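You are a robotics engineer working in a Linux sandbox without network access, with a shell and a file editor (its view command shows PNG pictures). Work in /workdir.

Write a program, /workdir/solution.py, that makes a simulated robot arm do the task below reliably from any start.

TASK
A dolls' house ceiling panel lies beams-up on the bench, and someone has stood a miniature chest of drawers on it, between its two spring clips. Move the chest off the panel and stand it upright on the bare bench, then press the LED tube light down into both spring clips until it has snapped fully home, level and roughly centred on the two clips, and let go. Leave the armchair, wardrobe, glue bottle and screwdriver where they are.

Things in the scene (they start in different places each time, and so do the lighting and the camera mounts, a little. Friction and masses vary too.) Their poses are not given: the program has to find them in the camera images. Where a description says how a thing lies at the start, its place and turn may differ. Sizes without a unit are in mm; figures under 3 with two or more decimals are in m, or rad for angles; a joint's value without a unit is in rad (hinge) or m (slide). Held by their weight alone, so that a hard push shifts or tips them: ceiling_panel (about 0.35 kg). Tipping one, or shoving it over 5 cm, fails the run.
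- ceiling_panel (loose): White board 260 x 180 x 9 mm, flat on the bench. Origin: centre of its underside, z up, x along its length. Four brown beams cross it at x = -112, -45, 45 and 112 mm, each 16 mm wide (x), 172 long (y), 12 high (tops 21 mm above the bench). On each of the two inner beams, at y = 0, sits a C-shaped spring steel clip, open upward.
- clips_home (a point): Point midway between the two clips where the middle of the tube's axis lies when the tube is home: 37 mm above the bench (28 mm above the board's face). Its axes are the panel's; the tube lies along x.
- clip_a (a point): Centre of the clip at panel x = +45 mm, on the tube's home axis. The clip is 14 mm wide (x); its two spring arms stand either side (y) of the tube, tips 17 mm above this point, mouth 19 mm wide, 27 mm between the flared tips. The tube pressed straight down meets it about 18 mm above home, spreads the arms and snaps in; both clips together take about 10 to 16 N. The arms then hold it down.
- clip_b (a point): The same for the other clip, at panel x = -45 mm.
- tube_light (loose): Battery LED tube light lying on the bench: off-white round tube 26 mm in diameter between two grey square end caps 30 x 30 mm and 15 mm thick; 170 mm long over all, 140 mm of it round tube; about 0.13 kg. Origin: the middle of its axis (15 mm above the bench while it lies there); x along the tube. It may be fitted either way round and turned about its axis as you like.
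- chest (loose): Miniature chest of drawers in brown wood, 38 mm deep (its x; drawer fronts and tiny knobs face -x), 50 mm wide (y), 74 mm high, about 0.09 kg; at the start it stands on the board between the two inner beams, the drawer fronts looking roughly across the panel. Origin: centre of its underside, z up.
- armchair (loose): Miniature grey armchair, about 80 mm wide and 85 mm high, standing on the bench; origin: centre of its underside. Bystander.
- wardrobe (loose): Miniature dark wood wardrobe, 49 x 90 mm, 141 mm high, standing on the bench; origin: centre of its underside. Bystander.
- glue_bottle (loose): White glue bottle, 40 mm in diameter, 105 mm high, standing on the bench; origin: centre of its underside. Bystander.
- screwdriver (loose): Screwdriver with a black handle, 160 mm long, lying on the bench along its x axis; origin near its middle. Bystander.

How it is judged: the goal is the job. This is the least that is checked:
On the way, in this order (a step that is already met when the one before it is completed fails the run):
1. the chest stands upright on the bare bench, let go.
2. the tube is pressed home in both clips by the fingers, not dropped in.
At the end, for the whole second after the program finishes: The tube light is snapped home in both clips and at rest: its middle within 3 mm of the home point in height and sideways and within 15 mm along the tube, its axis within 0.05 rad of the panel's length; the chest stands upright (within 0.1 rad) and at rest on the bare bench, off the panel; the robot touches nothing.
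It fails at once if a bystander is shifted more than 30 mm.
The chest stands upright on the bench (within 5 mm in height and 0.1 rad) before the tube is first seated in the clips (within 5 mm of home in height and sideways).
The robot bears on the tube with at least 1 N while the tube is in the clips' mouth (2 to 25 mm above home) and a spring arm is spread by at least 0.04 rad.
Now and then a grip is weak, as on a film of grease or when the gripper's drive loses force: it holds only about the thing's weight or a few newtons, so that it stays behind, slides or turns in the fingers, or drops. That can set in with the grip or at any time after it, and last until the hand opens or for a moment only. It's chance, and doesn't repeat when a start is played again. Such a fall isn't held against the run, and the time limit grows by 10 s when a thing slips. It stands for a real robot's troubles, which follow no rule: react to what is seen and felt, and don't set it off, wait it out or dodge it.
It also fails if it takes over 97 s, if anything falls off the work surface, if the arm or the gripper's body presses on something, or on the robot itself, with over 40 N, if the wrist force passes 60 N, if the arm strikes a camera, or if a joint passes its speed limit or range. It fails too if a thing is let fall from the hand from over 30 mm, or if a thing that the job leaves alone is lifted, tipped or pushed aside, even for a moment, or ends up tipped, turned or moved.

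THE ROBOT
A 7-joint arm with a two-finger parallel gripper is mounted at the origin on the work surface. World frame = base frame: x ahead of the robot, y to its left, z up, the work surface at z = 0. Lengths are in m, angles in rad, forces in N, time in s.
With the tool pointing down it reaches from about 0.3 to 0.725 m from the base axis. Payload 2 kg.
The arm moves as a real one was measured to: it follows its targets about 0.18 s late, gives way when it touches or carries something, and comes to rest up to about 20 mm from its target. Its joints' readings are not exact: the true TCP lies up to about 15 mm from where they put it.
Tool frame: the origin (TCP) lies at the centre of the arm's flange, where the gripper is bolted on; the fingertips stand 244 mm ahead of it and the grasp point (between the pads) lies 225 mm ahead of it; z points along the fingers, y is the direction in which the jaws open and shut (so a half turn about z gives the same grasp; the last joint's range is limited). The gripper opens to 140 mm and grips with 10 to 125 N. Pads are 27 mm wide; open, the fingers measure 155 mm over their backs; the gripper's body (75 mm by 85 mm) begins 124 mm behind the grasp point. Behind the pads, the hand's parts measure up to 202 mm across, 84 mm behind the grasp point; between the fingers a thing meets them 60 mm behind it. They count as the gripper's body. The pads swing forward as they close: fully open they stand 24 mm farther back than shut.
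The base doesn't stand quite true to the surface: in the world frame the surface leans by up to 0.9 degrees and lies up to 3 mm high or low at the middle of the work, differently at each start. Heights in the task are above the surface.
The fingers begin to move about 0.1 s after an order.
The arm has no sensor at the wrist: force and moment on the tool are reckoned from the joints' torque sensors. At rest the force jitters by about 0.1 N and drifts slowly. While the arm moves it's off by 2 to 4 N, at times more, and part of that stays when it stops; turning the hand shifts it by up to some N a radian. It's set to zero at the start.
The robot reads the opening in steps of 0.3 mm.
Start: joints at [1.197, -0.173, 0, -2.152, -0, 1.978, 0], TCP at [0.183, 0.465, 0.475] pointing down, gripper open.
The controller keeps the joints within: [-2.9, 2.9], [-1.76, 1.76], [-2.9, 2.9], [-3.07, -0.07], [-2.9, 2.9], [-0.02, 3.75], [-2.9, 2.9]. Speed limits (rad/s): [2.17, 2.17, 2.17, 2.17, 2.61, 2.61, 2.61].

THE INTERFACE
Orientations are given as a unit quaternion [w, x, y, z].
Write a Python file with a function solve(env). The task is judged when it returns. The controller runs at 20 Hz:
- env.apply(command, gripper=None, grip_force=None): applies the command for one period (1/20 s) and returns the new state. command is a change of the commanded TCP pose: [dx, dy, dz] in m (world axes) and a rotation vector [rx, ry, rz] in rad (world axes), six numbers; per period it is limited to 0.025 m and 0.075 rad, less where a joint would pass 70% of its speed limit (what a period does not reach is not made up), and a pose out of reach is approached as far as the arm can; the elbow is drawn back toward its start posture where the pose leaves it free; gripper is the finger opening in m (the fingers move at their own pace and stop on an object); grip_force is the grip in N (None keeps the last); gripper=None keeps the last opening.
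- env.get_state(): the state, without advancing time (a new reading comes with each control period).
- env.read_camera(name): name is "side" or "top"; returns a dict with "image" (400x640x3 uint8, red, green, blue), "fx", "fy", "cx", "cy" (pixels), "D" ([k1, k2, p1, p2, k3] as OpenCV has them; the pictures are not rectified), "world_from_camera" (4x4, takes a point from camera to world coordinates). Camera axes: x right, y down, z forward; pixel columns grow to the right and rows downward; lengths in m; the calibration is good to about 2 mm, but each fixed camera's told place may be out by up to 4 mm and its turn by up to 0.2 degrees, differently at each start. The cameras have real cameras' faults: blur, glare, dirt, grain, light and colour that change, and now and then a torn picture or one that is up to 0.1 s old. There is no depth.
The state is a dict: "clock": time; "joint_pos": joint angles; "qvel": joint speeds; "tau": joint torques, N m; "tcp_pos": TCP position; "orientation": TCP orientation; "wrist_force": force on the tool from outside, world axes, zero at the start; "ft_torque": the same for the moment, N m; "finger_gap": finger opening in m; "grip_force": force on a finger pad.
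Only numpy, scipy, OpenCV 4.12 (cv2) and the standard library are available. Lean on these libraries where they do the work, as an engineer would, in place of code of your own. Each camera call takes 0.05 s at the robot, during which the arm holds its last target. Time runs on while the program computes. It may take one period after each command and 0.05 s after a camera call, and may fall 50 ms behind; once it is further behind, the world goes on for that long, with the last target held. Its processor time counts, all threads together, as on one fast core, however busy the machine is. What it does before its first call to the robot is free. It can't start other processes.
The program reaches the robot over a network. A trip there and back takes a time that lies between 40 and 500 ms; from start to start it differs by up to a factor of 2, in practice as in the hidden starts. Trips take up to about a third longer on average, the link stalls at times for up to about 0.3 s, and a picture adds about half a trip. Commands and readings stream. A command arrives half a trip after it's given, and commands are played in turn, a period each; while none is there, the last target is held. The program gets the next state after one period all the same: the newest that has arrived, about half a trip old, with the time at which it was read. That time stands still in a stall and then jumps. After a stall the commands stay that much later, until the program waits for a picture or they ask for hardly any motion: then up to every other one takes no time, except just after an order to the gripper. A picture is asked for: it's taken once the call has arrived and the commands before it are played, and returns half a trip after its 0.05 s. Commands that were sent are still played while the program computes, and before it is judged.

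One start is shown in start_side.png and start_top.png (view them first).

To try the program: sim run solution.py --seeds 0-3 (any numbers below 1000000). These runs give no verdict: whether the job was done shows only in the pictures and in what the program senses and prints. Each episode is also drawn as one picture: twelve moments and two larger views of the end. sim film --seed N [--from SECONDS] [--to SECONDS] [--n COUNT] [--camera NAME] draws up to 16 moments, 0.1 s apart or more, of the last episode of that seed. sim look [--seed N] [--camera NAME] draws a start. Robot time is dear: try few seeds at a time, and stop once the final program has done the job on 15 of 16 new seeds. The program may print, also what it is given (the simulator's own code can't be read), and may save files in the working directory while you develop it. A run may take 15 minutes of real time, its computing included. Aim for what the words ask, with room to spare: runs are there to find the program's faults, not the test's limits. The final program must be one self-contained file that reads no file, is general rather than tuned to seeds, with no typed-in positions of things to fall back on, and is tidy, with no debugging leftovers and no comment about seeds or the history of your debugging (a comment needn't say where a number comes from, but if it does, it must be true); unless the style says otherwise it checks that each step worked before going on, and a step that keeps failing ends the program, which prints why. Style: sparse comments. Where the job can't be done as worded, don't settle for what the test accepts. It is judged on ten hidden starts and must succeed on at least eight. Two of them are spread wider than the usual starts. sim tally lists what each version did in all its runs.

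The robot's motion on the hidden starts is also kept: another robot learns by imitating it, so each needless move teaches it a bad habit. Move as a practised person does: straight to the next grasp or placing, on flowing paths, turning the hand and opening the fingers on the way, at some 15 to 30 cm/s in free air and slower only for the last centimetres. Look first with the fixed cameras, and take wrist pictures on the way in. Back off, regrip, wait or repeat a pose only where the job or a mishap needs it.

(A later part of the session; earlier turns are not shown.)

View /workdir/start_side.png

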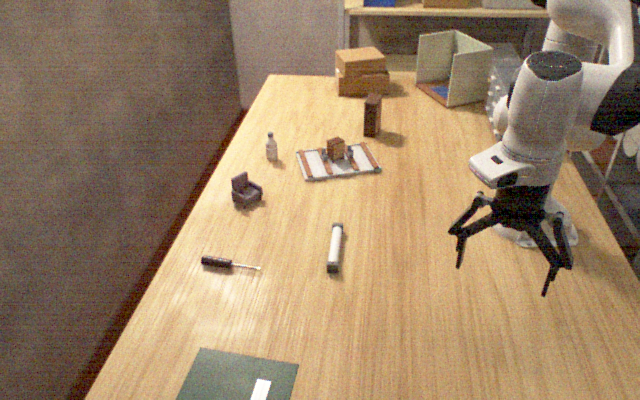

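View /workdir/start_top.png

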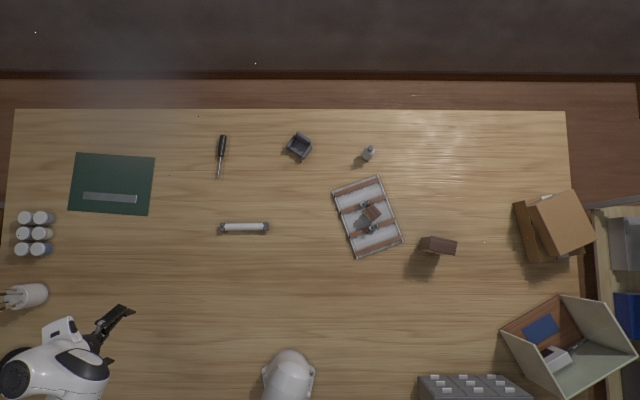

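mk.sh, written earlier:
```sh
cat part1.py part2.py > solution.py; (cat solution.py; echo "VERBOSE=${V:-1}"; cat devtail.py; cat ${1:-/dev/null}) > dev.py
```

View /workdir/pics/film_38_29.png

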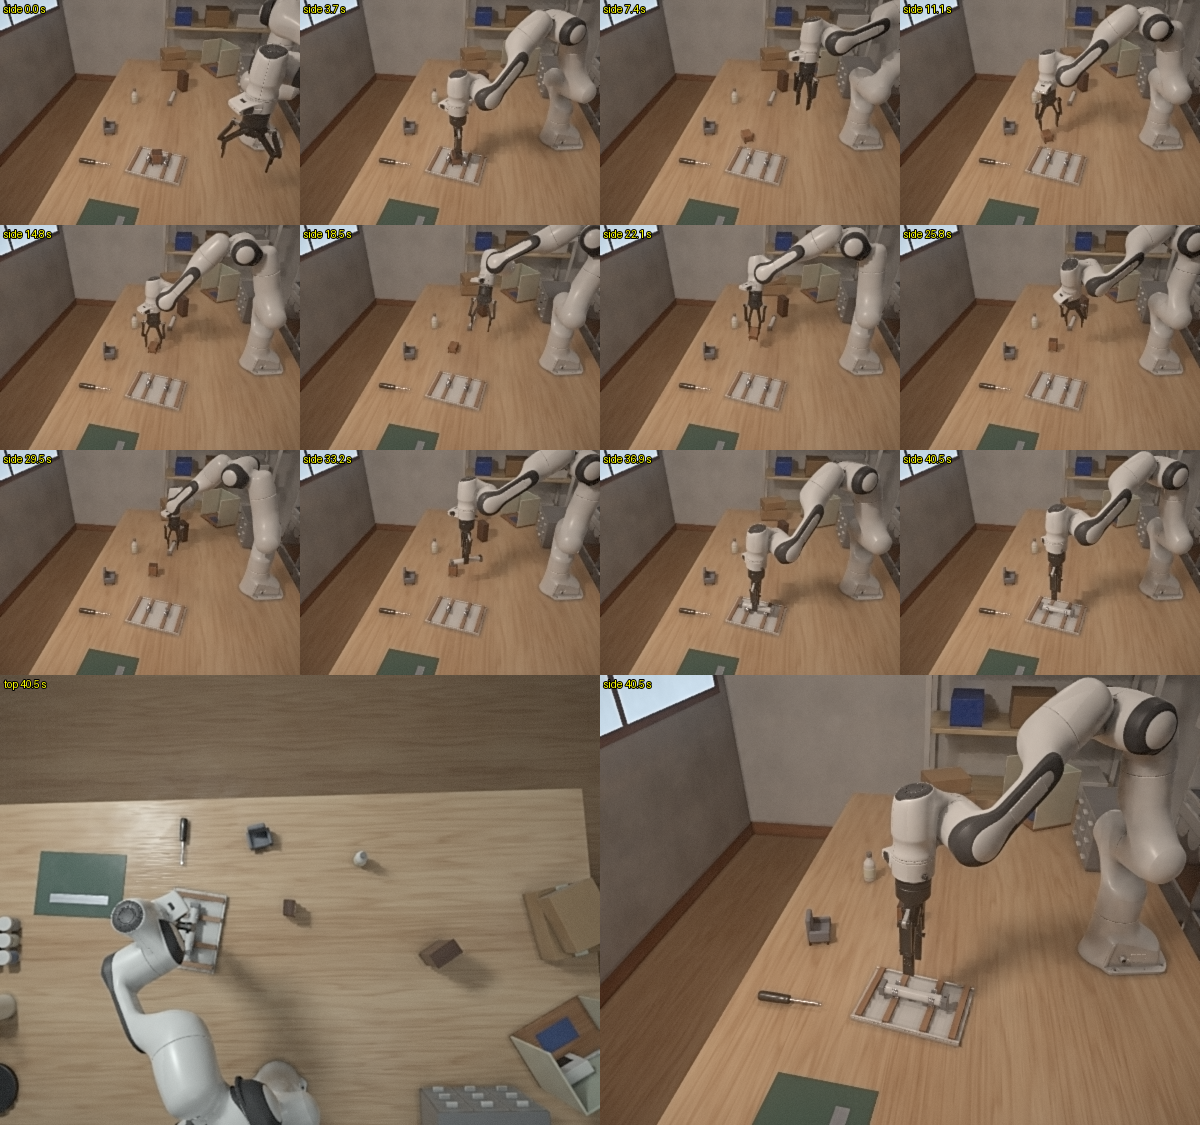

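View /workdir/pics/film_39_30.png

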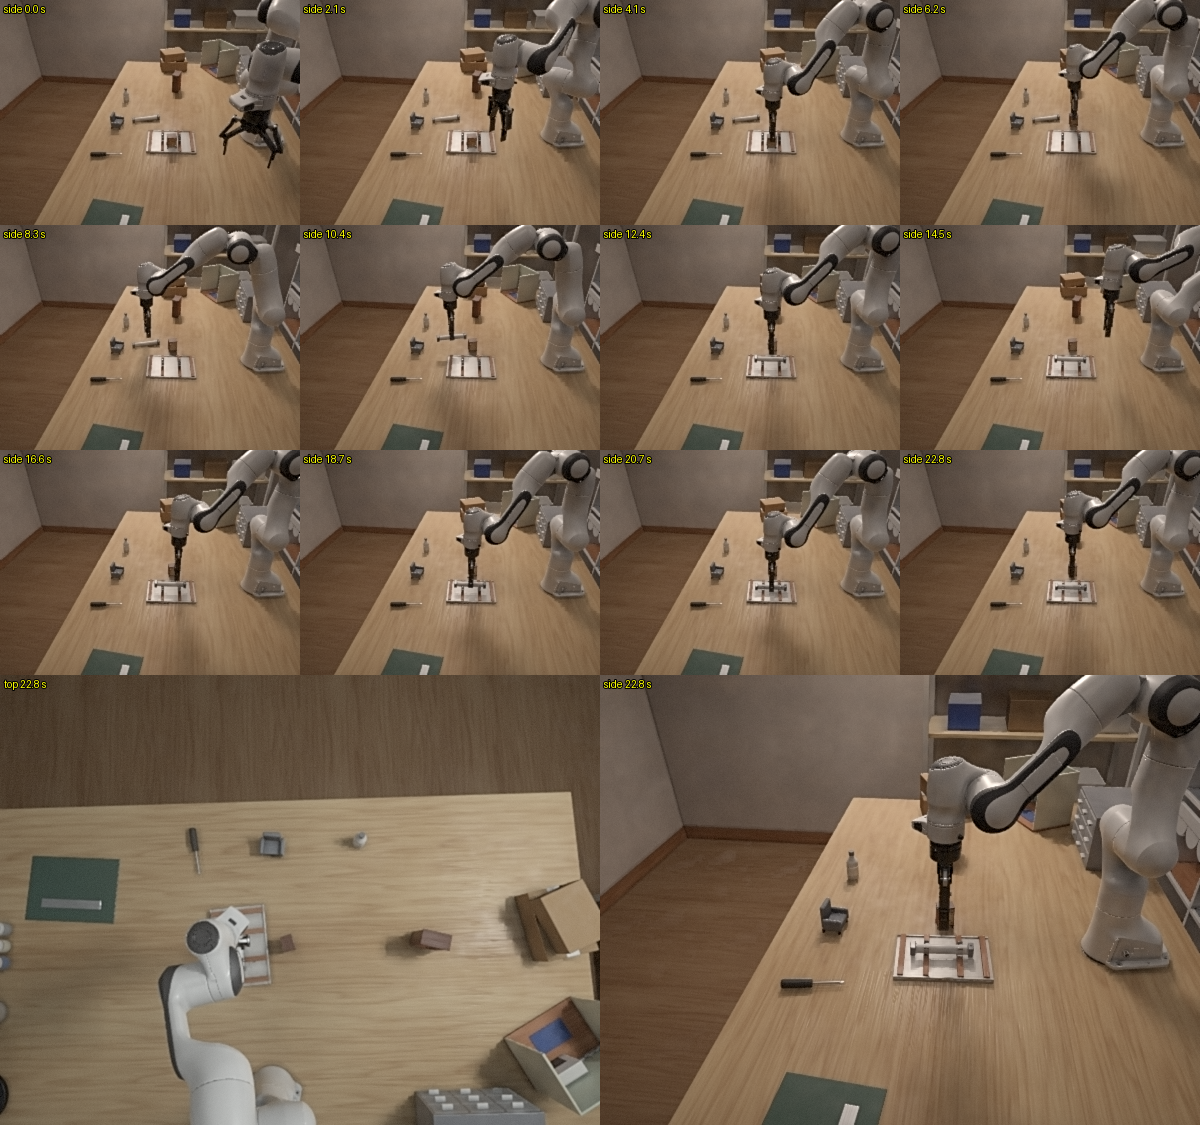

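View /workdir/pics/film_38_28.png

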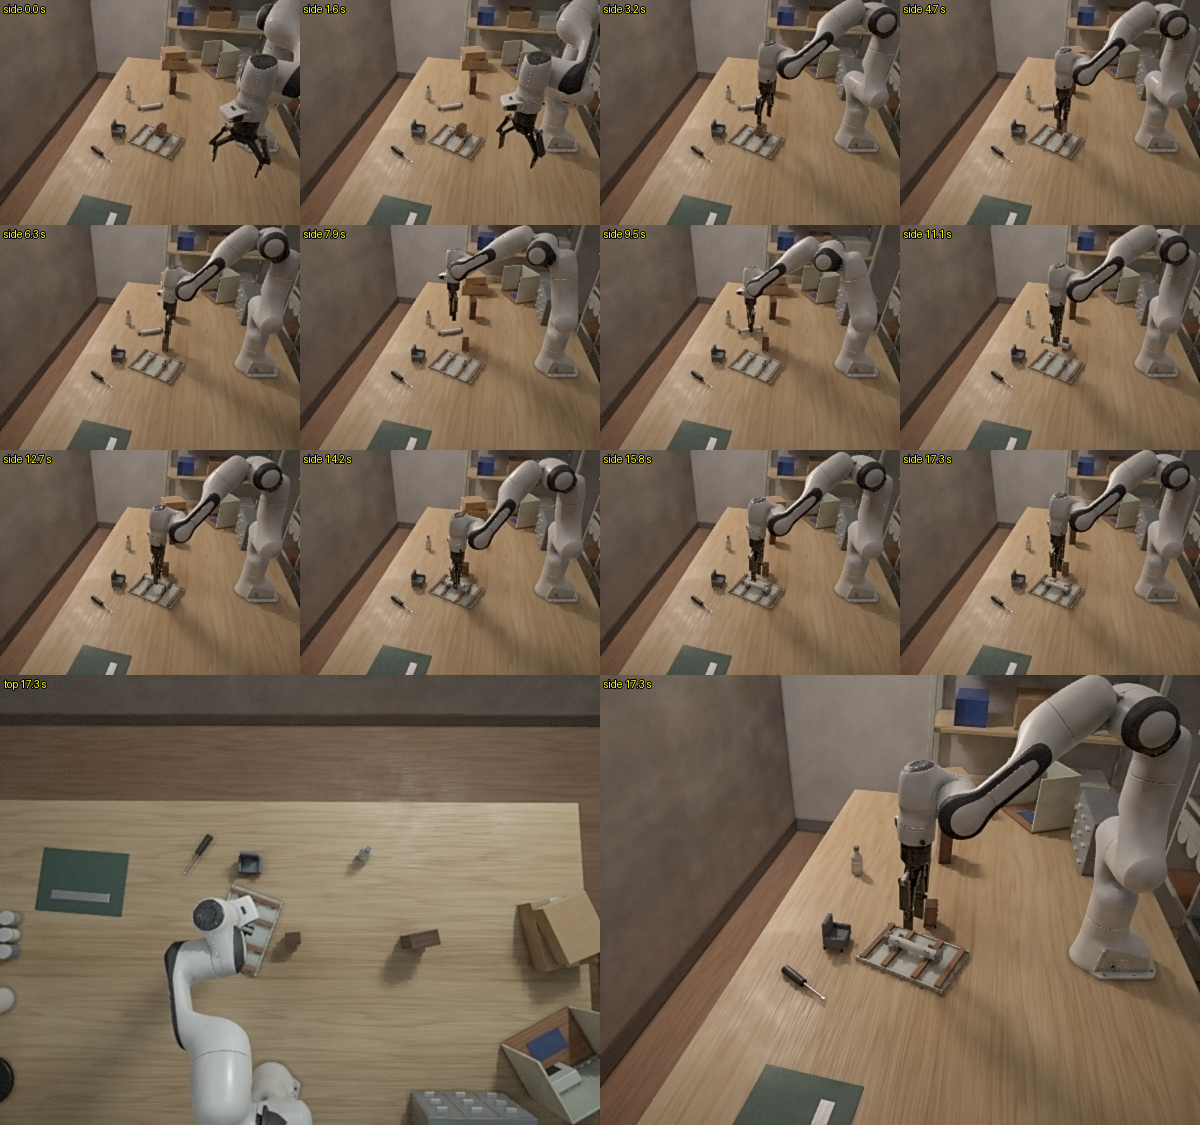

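```bash
cd /workdir && sh mk.sh && grep -n "HARNESS\|seed\|pickle\|open(" solution.py; md5sum solution.py; sim run solution.py --seeds 100-103
```

```text
0fbb8b59ee05b7eba51c2af5d9540123  solution.py
seed 100: ran (17.96 s, 1.05 s of it while the program computed)
  peaks (forces smoothed over 0.04 s; joint_speed as a share of its limit): {'wrist_N': 22.78, 'joint_speed': 0.28}
  printed:
    15.7 s: a hard stop was felt; the tube is seen -3 mm over home
    16.6 s: the chest stands on the bench and the tube is home
seed 101: ran (18.82 s, 0.69 s of it while the program computed)
  peaks (forces smoothed over 0.04 s; joint_speed as a share of its limit): {'wrist_N': 21.6, 'joint_speed': 0.45}
  printed:
    16.5 s: a hard stop was felt; the tube is seen +6 mm over home
    17.4 s: the chest stands on the bench and the tube is home
seed 102: ran (18.01 s, 0.9 s of it while the program computed)
  peaks (forces smoothed over 0.04 s; joint_speed as a share of its limit): {'wrist_N': 24.08, 'joint_speed': 0.6}
  printed:
    15.8 s: a hard stop was felt; the tube is seen +2 mm over home
    16.6 s: the chest stands on the bench and the tube is home
seed 103: ran (19.87 s, 0.81 s of it while the program computed)
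  peaks (forces smoothed over 0.04 s; joint_speed as a share of its limit): {'wrist_N': 21.84, 'joint_speed': 0.5}
  printed:
    17.4 s: a hard stop was felt; the tube is seen +1 mm over home
    18.1 s: the chest stands on the bench and the tube is home
seed 100 drawn, picture: /workdir/pics/film_43_100.png
seed 101 drawn, picture: /workdir/pics/film_43_101.png
seed 102 drawn, picture: /workdir/pics/film_43_102.png
seed 103 drawn, picture: /workdir/pics/film_43_103.png
4 run
```

```bash
cd /workdir && sim film --help | head -20; sim film --seed 101 --from 18.5 --n 1 --camera side; cat > ends.py <<'E'
import sys,cv2,glob,numpy as np,os
rows=[]
for s in sys.argv[1:]:
    f=[g for g in glob.glob(f'pics/film_*_{s}.png') if cv2.imread(g).shape[0]>1100]
    im=cv2.imread(max(f,key=os.path.getmtime))
    a=im[675:,:600][60:330,0:560]; b=im[675:,600:][130:400,120:480]; c=im[:225,:300]
    c=cv2.resize(c[40:200,60:273],(360,270),interpolation=cv2.INTER_CUBIC)
    r=np.hstack([c,a,b]);cv2.putText(r,s,(5,20),0,.7,(0,255,255),2);rows.append(r)
cv2.imwrite('z.png',np.vstack(rows))
E
python3 ends.py 100 101 102 103
```

View /workdir/z.png

```text
usage: sim film [-h] [--seed SEED] [--from START] [--to STOP] [--n N]
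                [--camera CAMERA]

options:
  -h, --help       show this help message and exit
  --seed SEED
  --from START
  --to STOP
  --n N
  --camera CAMERA
picture: /workdir/pics/part_0_101.png
```

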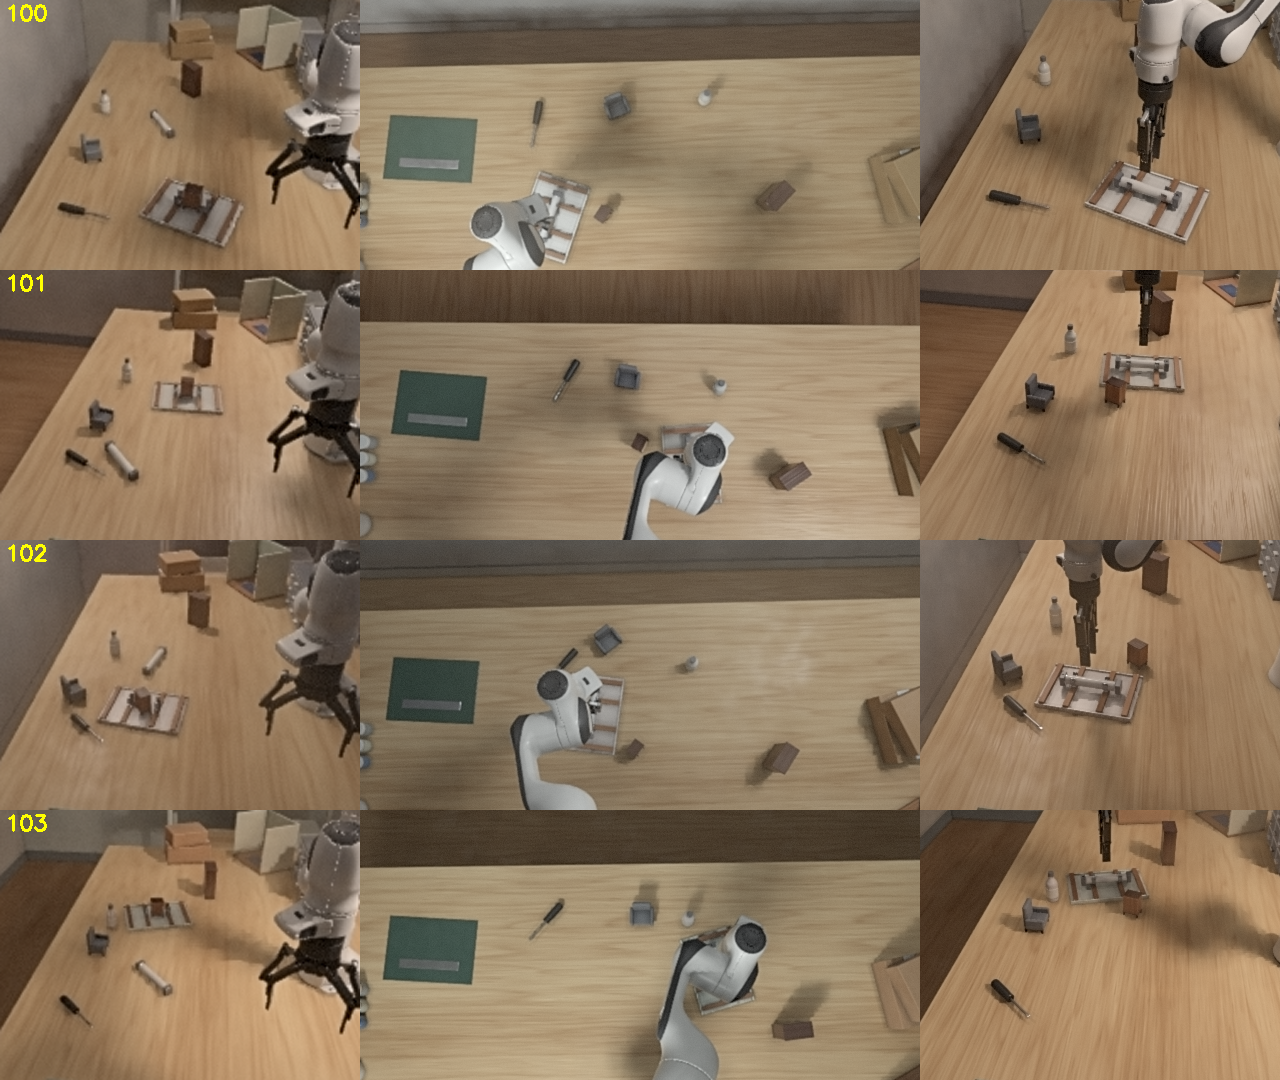

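```bash
cd /workdir && sim film --seed 101 --from 14.0 --to 17.0 --n 4 --camera side; python3 -c "
import cv2,glob
for f in glob.glob('pics/part_*_101.png'): print(f,cv2.imread(f).shape)"
```

```text
picture: /workdir/pics/part_1_101.png
pics/part_1_101.png (900, 1200, 3)
pics/part_0_101.png (450, 1200, 3)
```

```bash
cd /workdir && python3 -c "
import cv2,numpy as np
im=cv2.imread('pics/part_1_101.png');e=cv2.imread('pics/part_0_101.png')
T=[im[r*450:(r+1)*450,c*600:(c+1)*600] for r in (0,1) for c in (0,1)]+[e[:,:600],cv2.imread('pics/film_43_101.png')[675:,600:]]
T=[cv2.resize(t[180:270,290:400],None,fx=4,fy=4,interpolation=cv2.INTER_CUBIC) for t in T]
cv2.imwrite('z.png',np.vstack([np.hstack(T[:3]),np.hstack(T[3:])]))"
```

View /workdir/z.png

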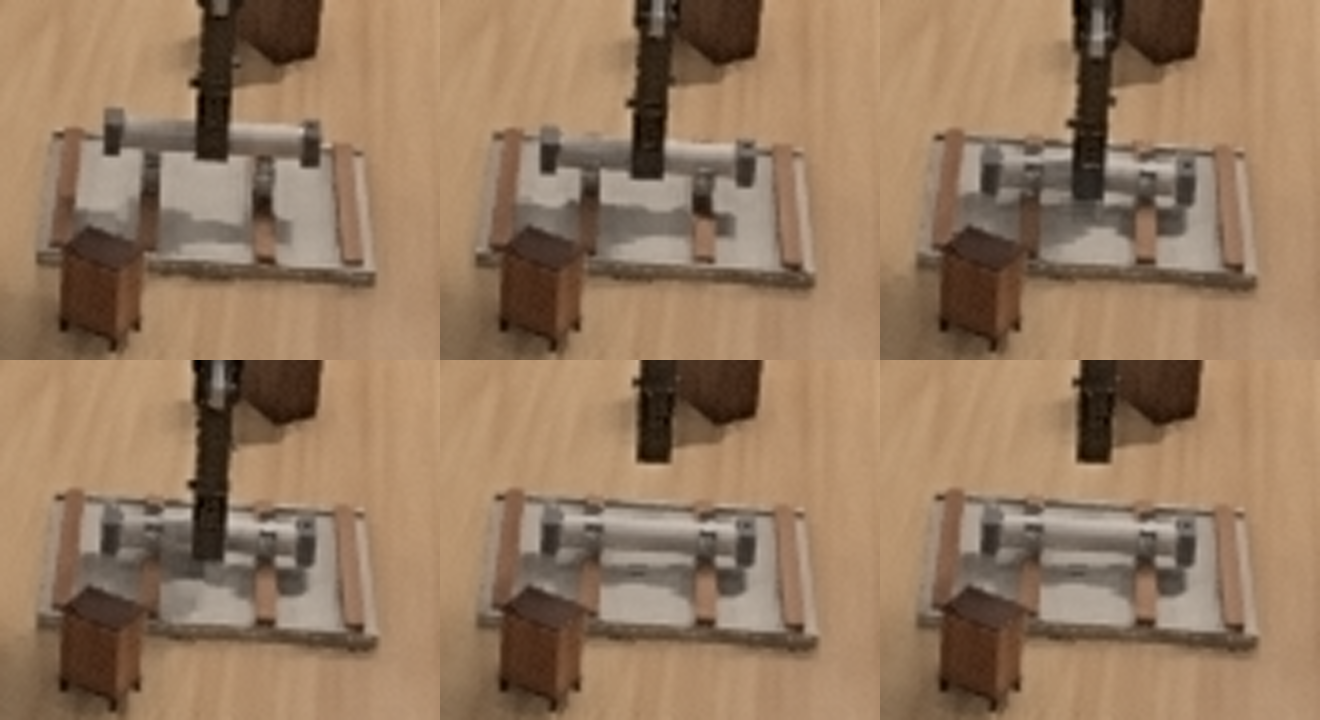

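```bash
cd /workdir && sim run solution.py --seeds 104-109 | grep -v drawn; python3 ends.py 104 105 106 107 108 109
```

View /workdir/z.png

```text
seed 104: ran (18.62 s, 0.85 s of it while the program computed)
  peaks (forces smoothed over 0.04 s; joint_speed as a share of its limit): {'wrist_N': 22.53, 'joint_speed': 0.38}
  printed:
    16.3 s: a hard stop was felt; the tube is seen +1 mm over home
    17.2 s: the chest stands on the bench and the tube is home
seed 105: ran (17.49 s, 0.66 s of it while the program computed)
  peaks (forces smoothed over 0.04 s; joint_speed as a share of its limit): {'wrist_N': 21.83, 'joint_speed': 0.25}
  printed:
    15.3 s: a hard stop was felt; the tube is seen -0 mm over home
    16.1 s: the chest stands on the bench and the tube is home
seed 106: ran (17.8 s, 0.72 s of it while the program computed)
  peaks (forces smoothed over 0.04 s; joint_speed as a share of its limit): {'wrist_N': 22.07, 'joint_speed': 0.29}
  printed:
    15.5 s: a hard stop was felt; the tube is seen -3 mm over home
    16.4 s: the chest stands on the bench and the tube is home
seed 107: ran (18.14 s, 0.74 s of it while the program computed)
  peaks (forces smoothed over 0.04 s; joint_speed as a share of its limit): {'wrist_N': 21.81, 'joint_speed': 0.6}
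  printed:
    15.9 s: a hard stop was felt; the tube is seen +0 mm over home
    16.8 s: the chest stands on the bench and the tube is home
seed 108: ran (17.22 s, 0.51 s of it while the program computed)
  peaks (forces smoothed over 0.04 s; joint_speed as a share of its limit): {'wrist_N': 24.39, 'joint_speed': 0.41}
  printed:
    15.0 s: a hard stop was felt; the tube is seen -1 mm over home
    15.8 s: the chest stands on the bench and the tube is home
seed 109: ran (20.34 s, 0.64 s of it while the program computed)
  peaks (forces smoothed over 0.04 s; joint_speed as a share of its limit): {'wrist_N': 24.14, 'joint_speed': 0.32}
  printed:
    18.1 s: a hard stop was felt; the tube is seen +4 mm over home
    18.9 s: the chest stands on the bench and the tube is home
6 run
```

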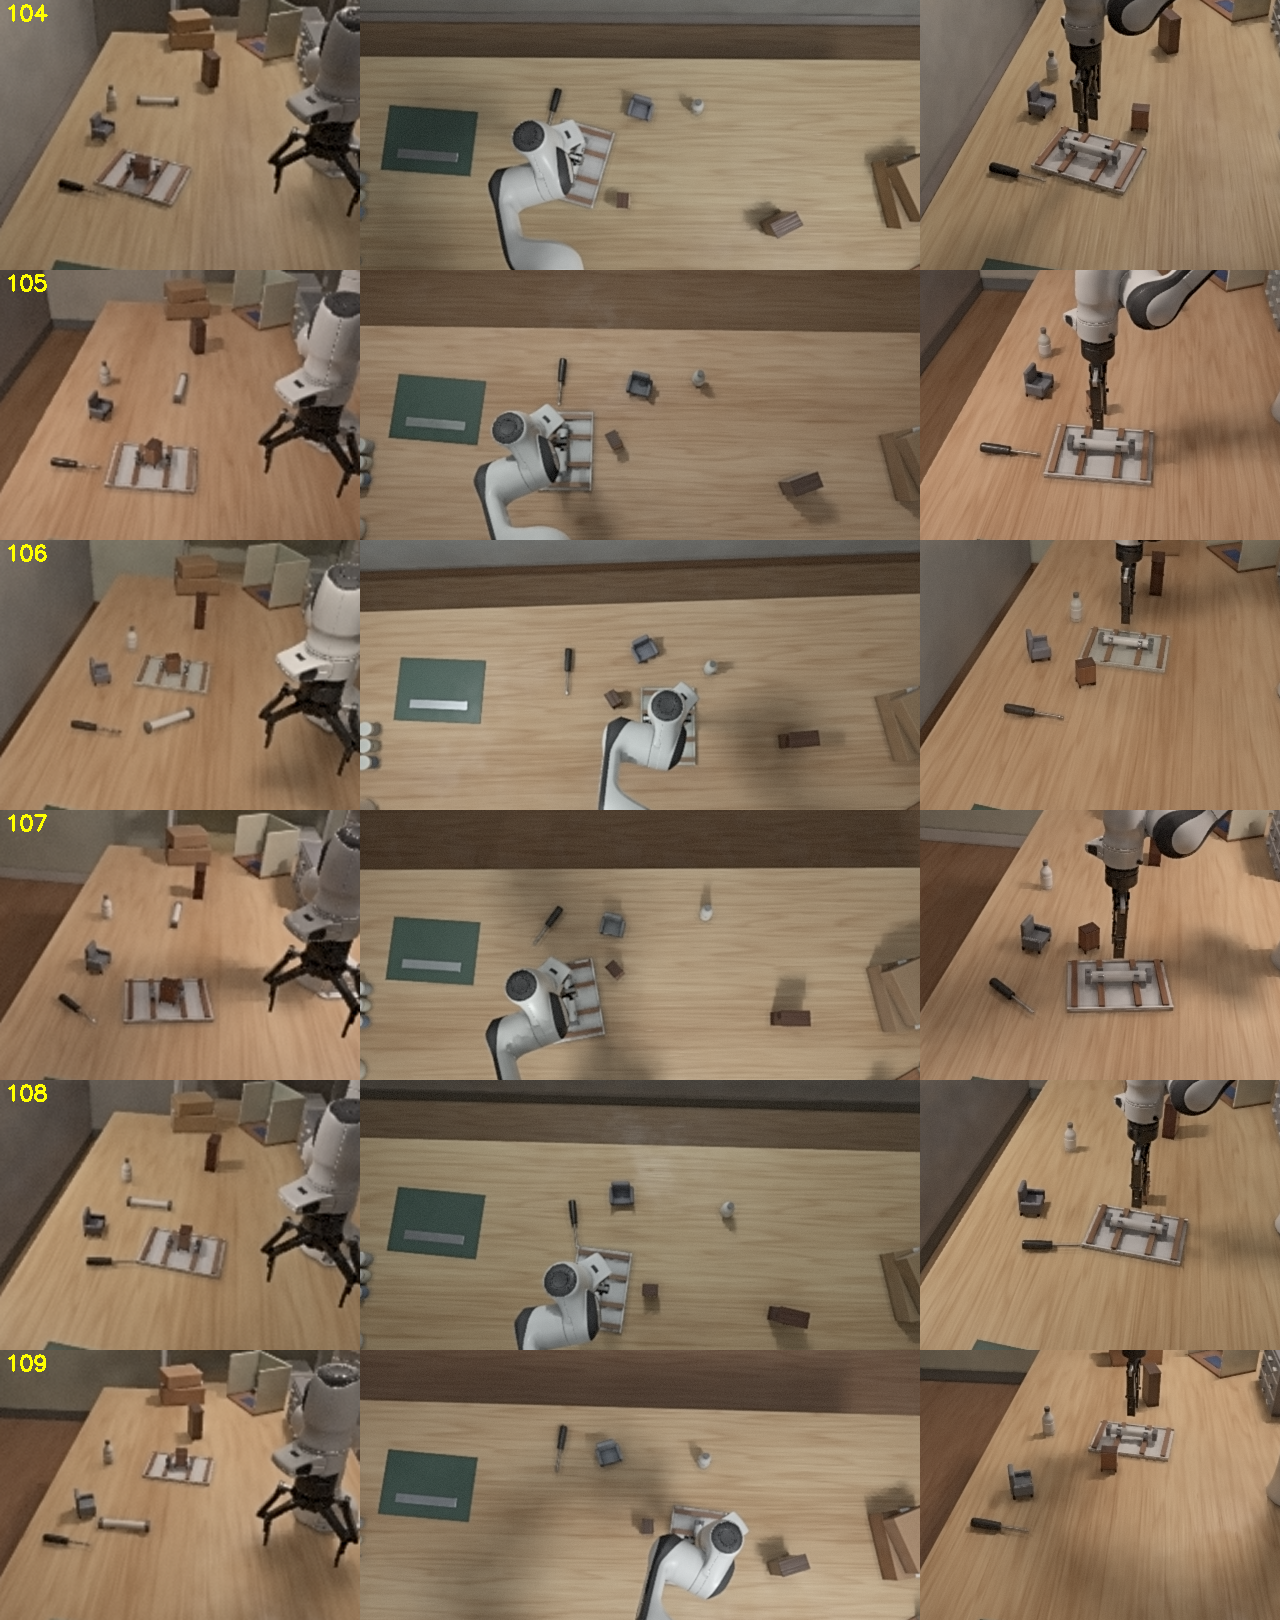

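```bash
cd /workdir && sim run solution.py --seeds 110-115 | grep -v drawn; python3 ends.py 110 111 112 113 114 115; sim tally | tail -6
```

View /workdir/z.png

```text
seed 110: ran (19.12 s, 0.72 s of it while the program computed)
  peaks (forces smoothed over 0.04 s; joint_speed as a share of its limit): {'wrist_N': 23.82, 'joint_speed': 0.56}
  printed:
    16.8 s: a hard stop was felt; the tube is seen +4 mm over home
    17.7 s: the chest stands on the bench and the tube is home
seed 111: ran (17.38 s, 0.68 s of it while the program computed)
  peaks (forces smoothed over 0.04 s; joint_speed as a share of its limit): {'wrist_N': 23.6, 'joint_speed': 0.58}
  printed:
    15.1 s: a hard stop was felt; the tube is seen +2 mm over home
    16.0 s: the chest stands on the bench and the tube is home
seed 112: ran (19.37 s, 0.78 s of it while the program computed)
  peaks (forces smoothed over 0.04 s; joint_speed as a share of its limit): {'wrist_N': 23.89, 'joint_speed': 0.35}
  printed:
    17.1 s: a hard stop was felt; the tube is seen -1 mm over home
    18.0 s: the chest stands on the bench and the tube is home
seed 113: ran (20.0 s, 0.96 s of it while the program computed)
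  peaks (forces smoothed over 0.04 s; joint_speed as a share of its limit): {'wrist_N': 25.79, 'joint_speed': 0.31}
  printed:
    17.7 s: a hard stop was felt; the tube is seen +1 mm over home
    18.6 s: the chest stands on the bench and the tube is home
seed 114: ran (20.1 s, 0.79 s of it while the program computed)
  peaks (forces smoothed over 0.04 s; joint_speed as a share of its limit): {'wrist_N': 21.53, 'joint_speed': 0.37}
  printed:
    17.8 s: a hard stop was felt; the tube is seen -2 mm over home
    18.7 s: the chest stands on the bench and the tube is home
seed 115: ran (26.48 s, 1.97 s of it while the program computed)
  peaks (forces smoothed over 0.04 s; joint_speed as a share of its limit): {'wrist_N': 22.87, 'joint_speed': 0.48}
  printed:
    10.6 s: the chest is not standing where it was put
    24.1 s: a hard stop was felt; the tube is seen -0 mm over home
    25.0 s: the chest stands on the bench and the tube is home
6 run
version 9, dev.py: 4 runs, on seeds 20-23; peak wrist force 23 N, highest fall 0 mm, largest shift of a thing to be left alone 0 mm
version 10, dev.py: 2 runs, on seeds 24-25; peak wrist force 23 N, highest fall 0 mm, largest shift of a thing to be left alone 0 mm
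version 11, dev.py: 2 runs, on seeds 26-27; peak wrist force 25 N, highest fall 0 mm, largest shift of a thing to be left alone 0 mm
version 12, dev.py: 2 runs, on seeds 28-29; peak wrist force 24 N, highest fall 44 mm, largest shift of a thing to be left alone 0 mm
version 13, dev.py: 1 runs, on seeds 30; peak wrist force 24 N, highest fall 44 mm, largest shift of a thing to be left alone 0 mm
version 14, solution.py as it stands: 16 runs, on seeds 100-115; peak wrist force 26 N, highest fall 0 mm, largest shift of a thing to be left alone 0 mm
```

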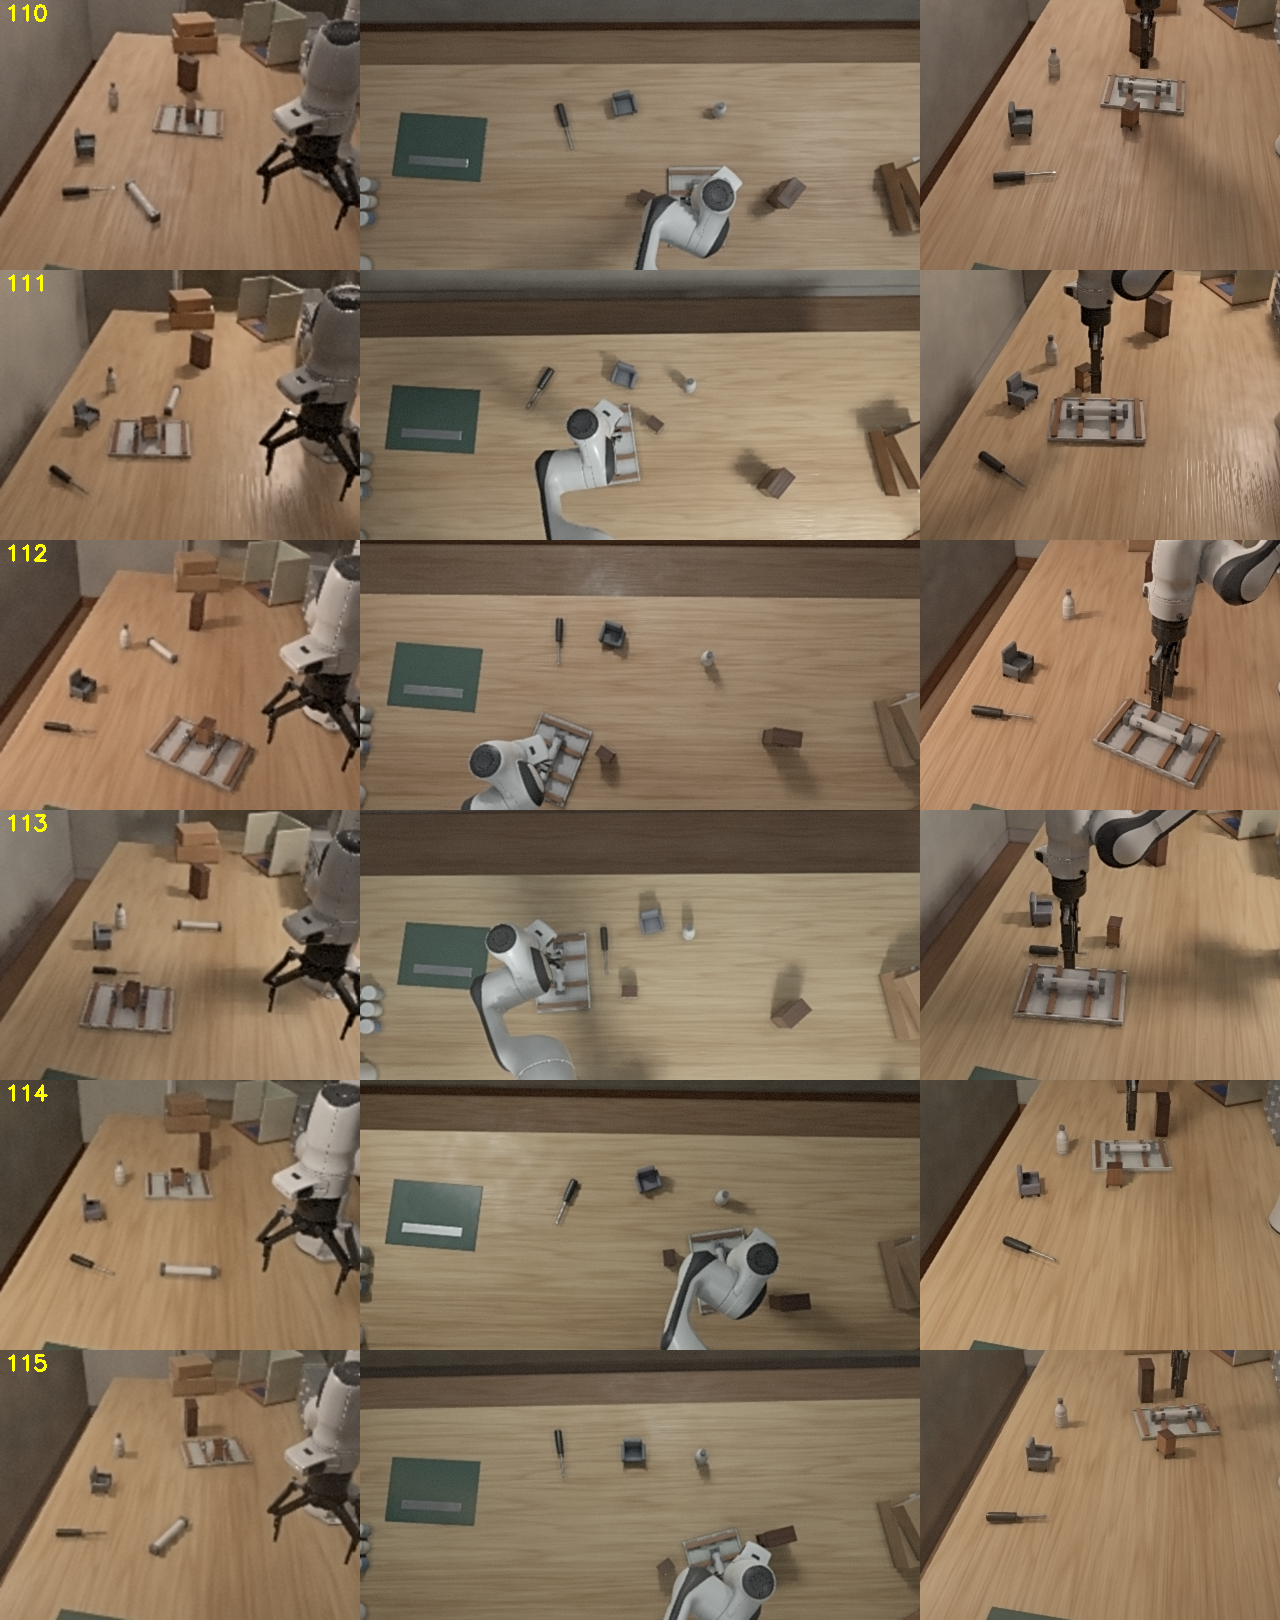

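```bash
cd /workdir && sim film --seed 115 --from 4.5 --to 19.5 --n 16 --camera side
```

```text
picture: /workdir/pics/part_2_115.png
```

View /workdir/pics/part_2_115.png

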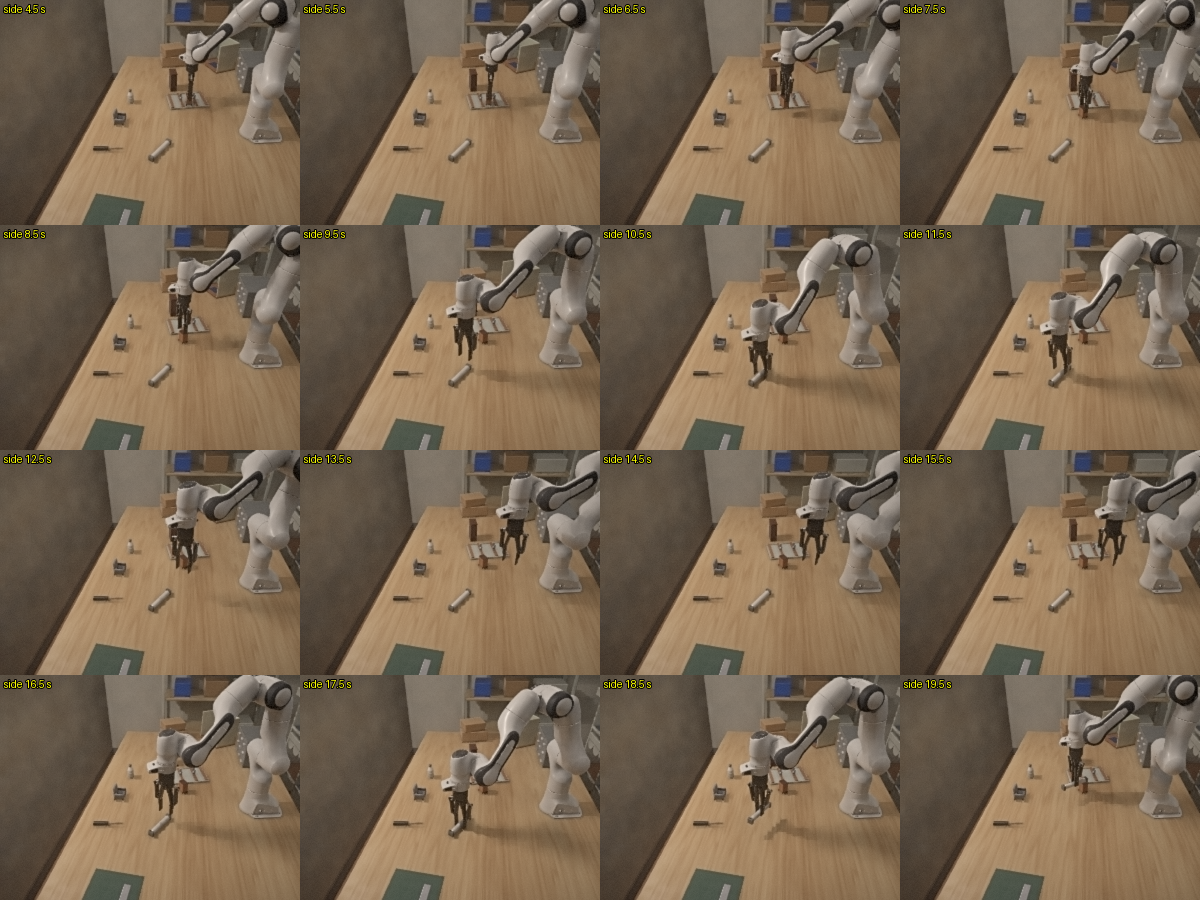

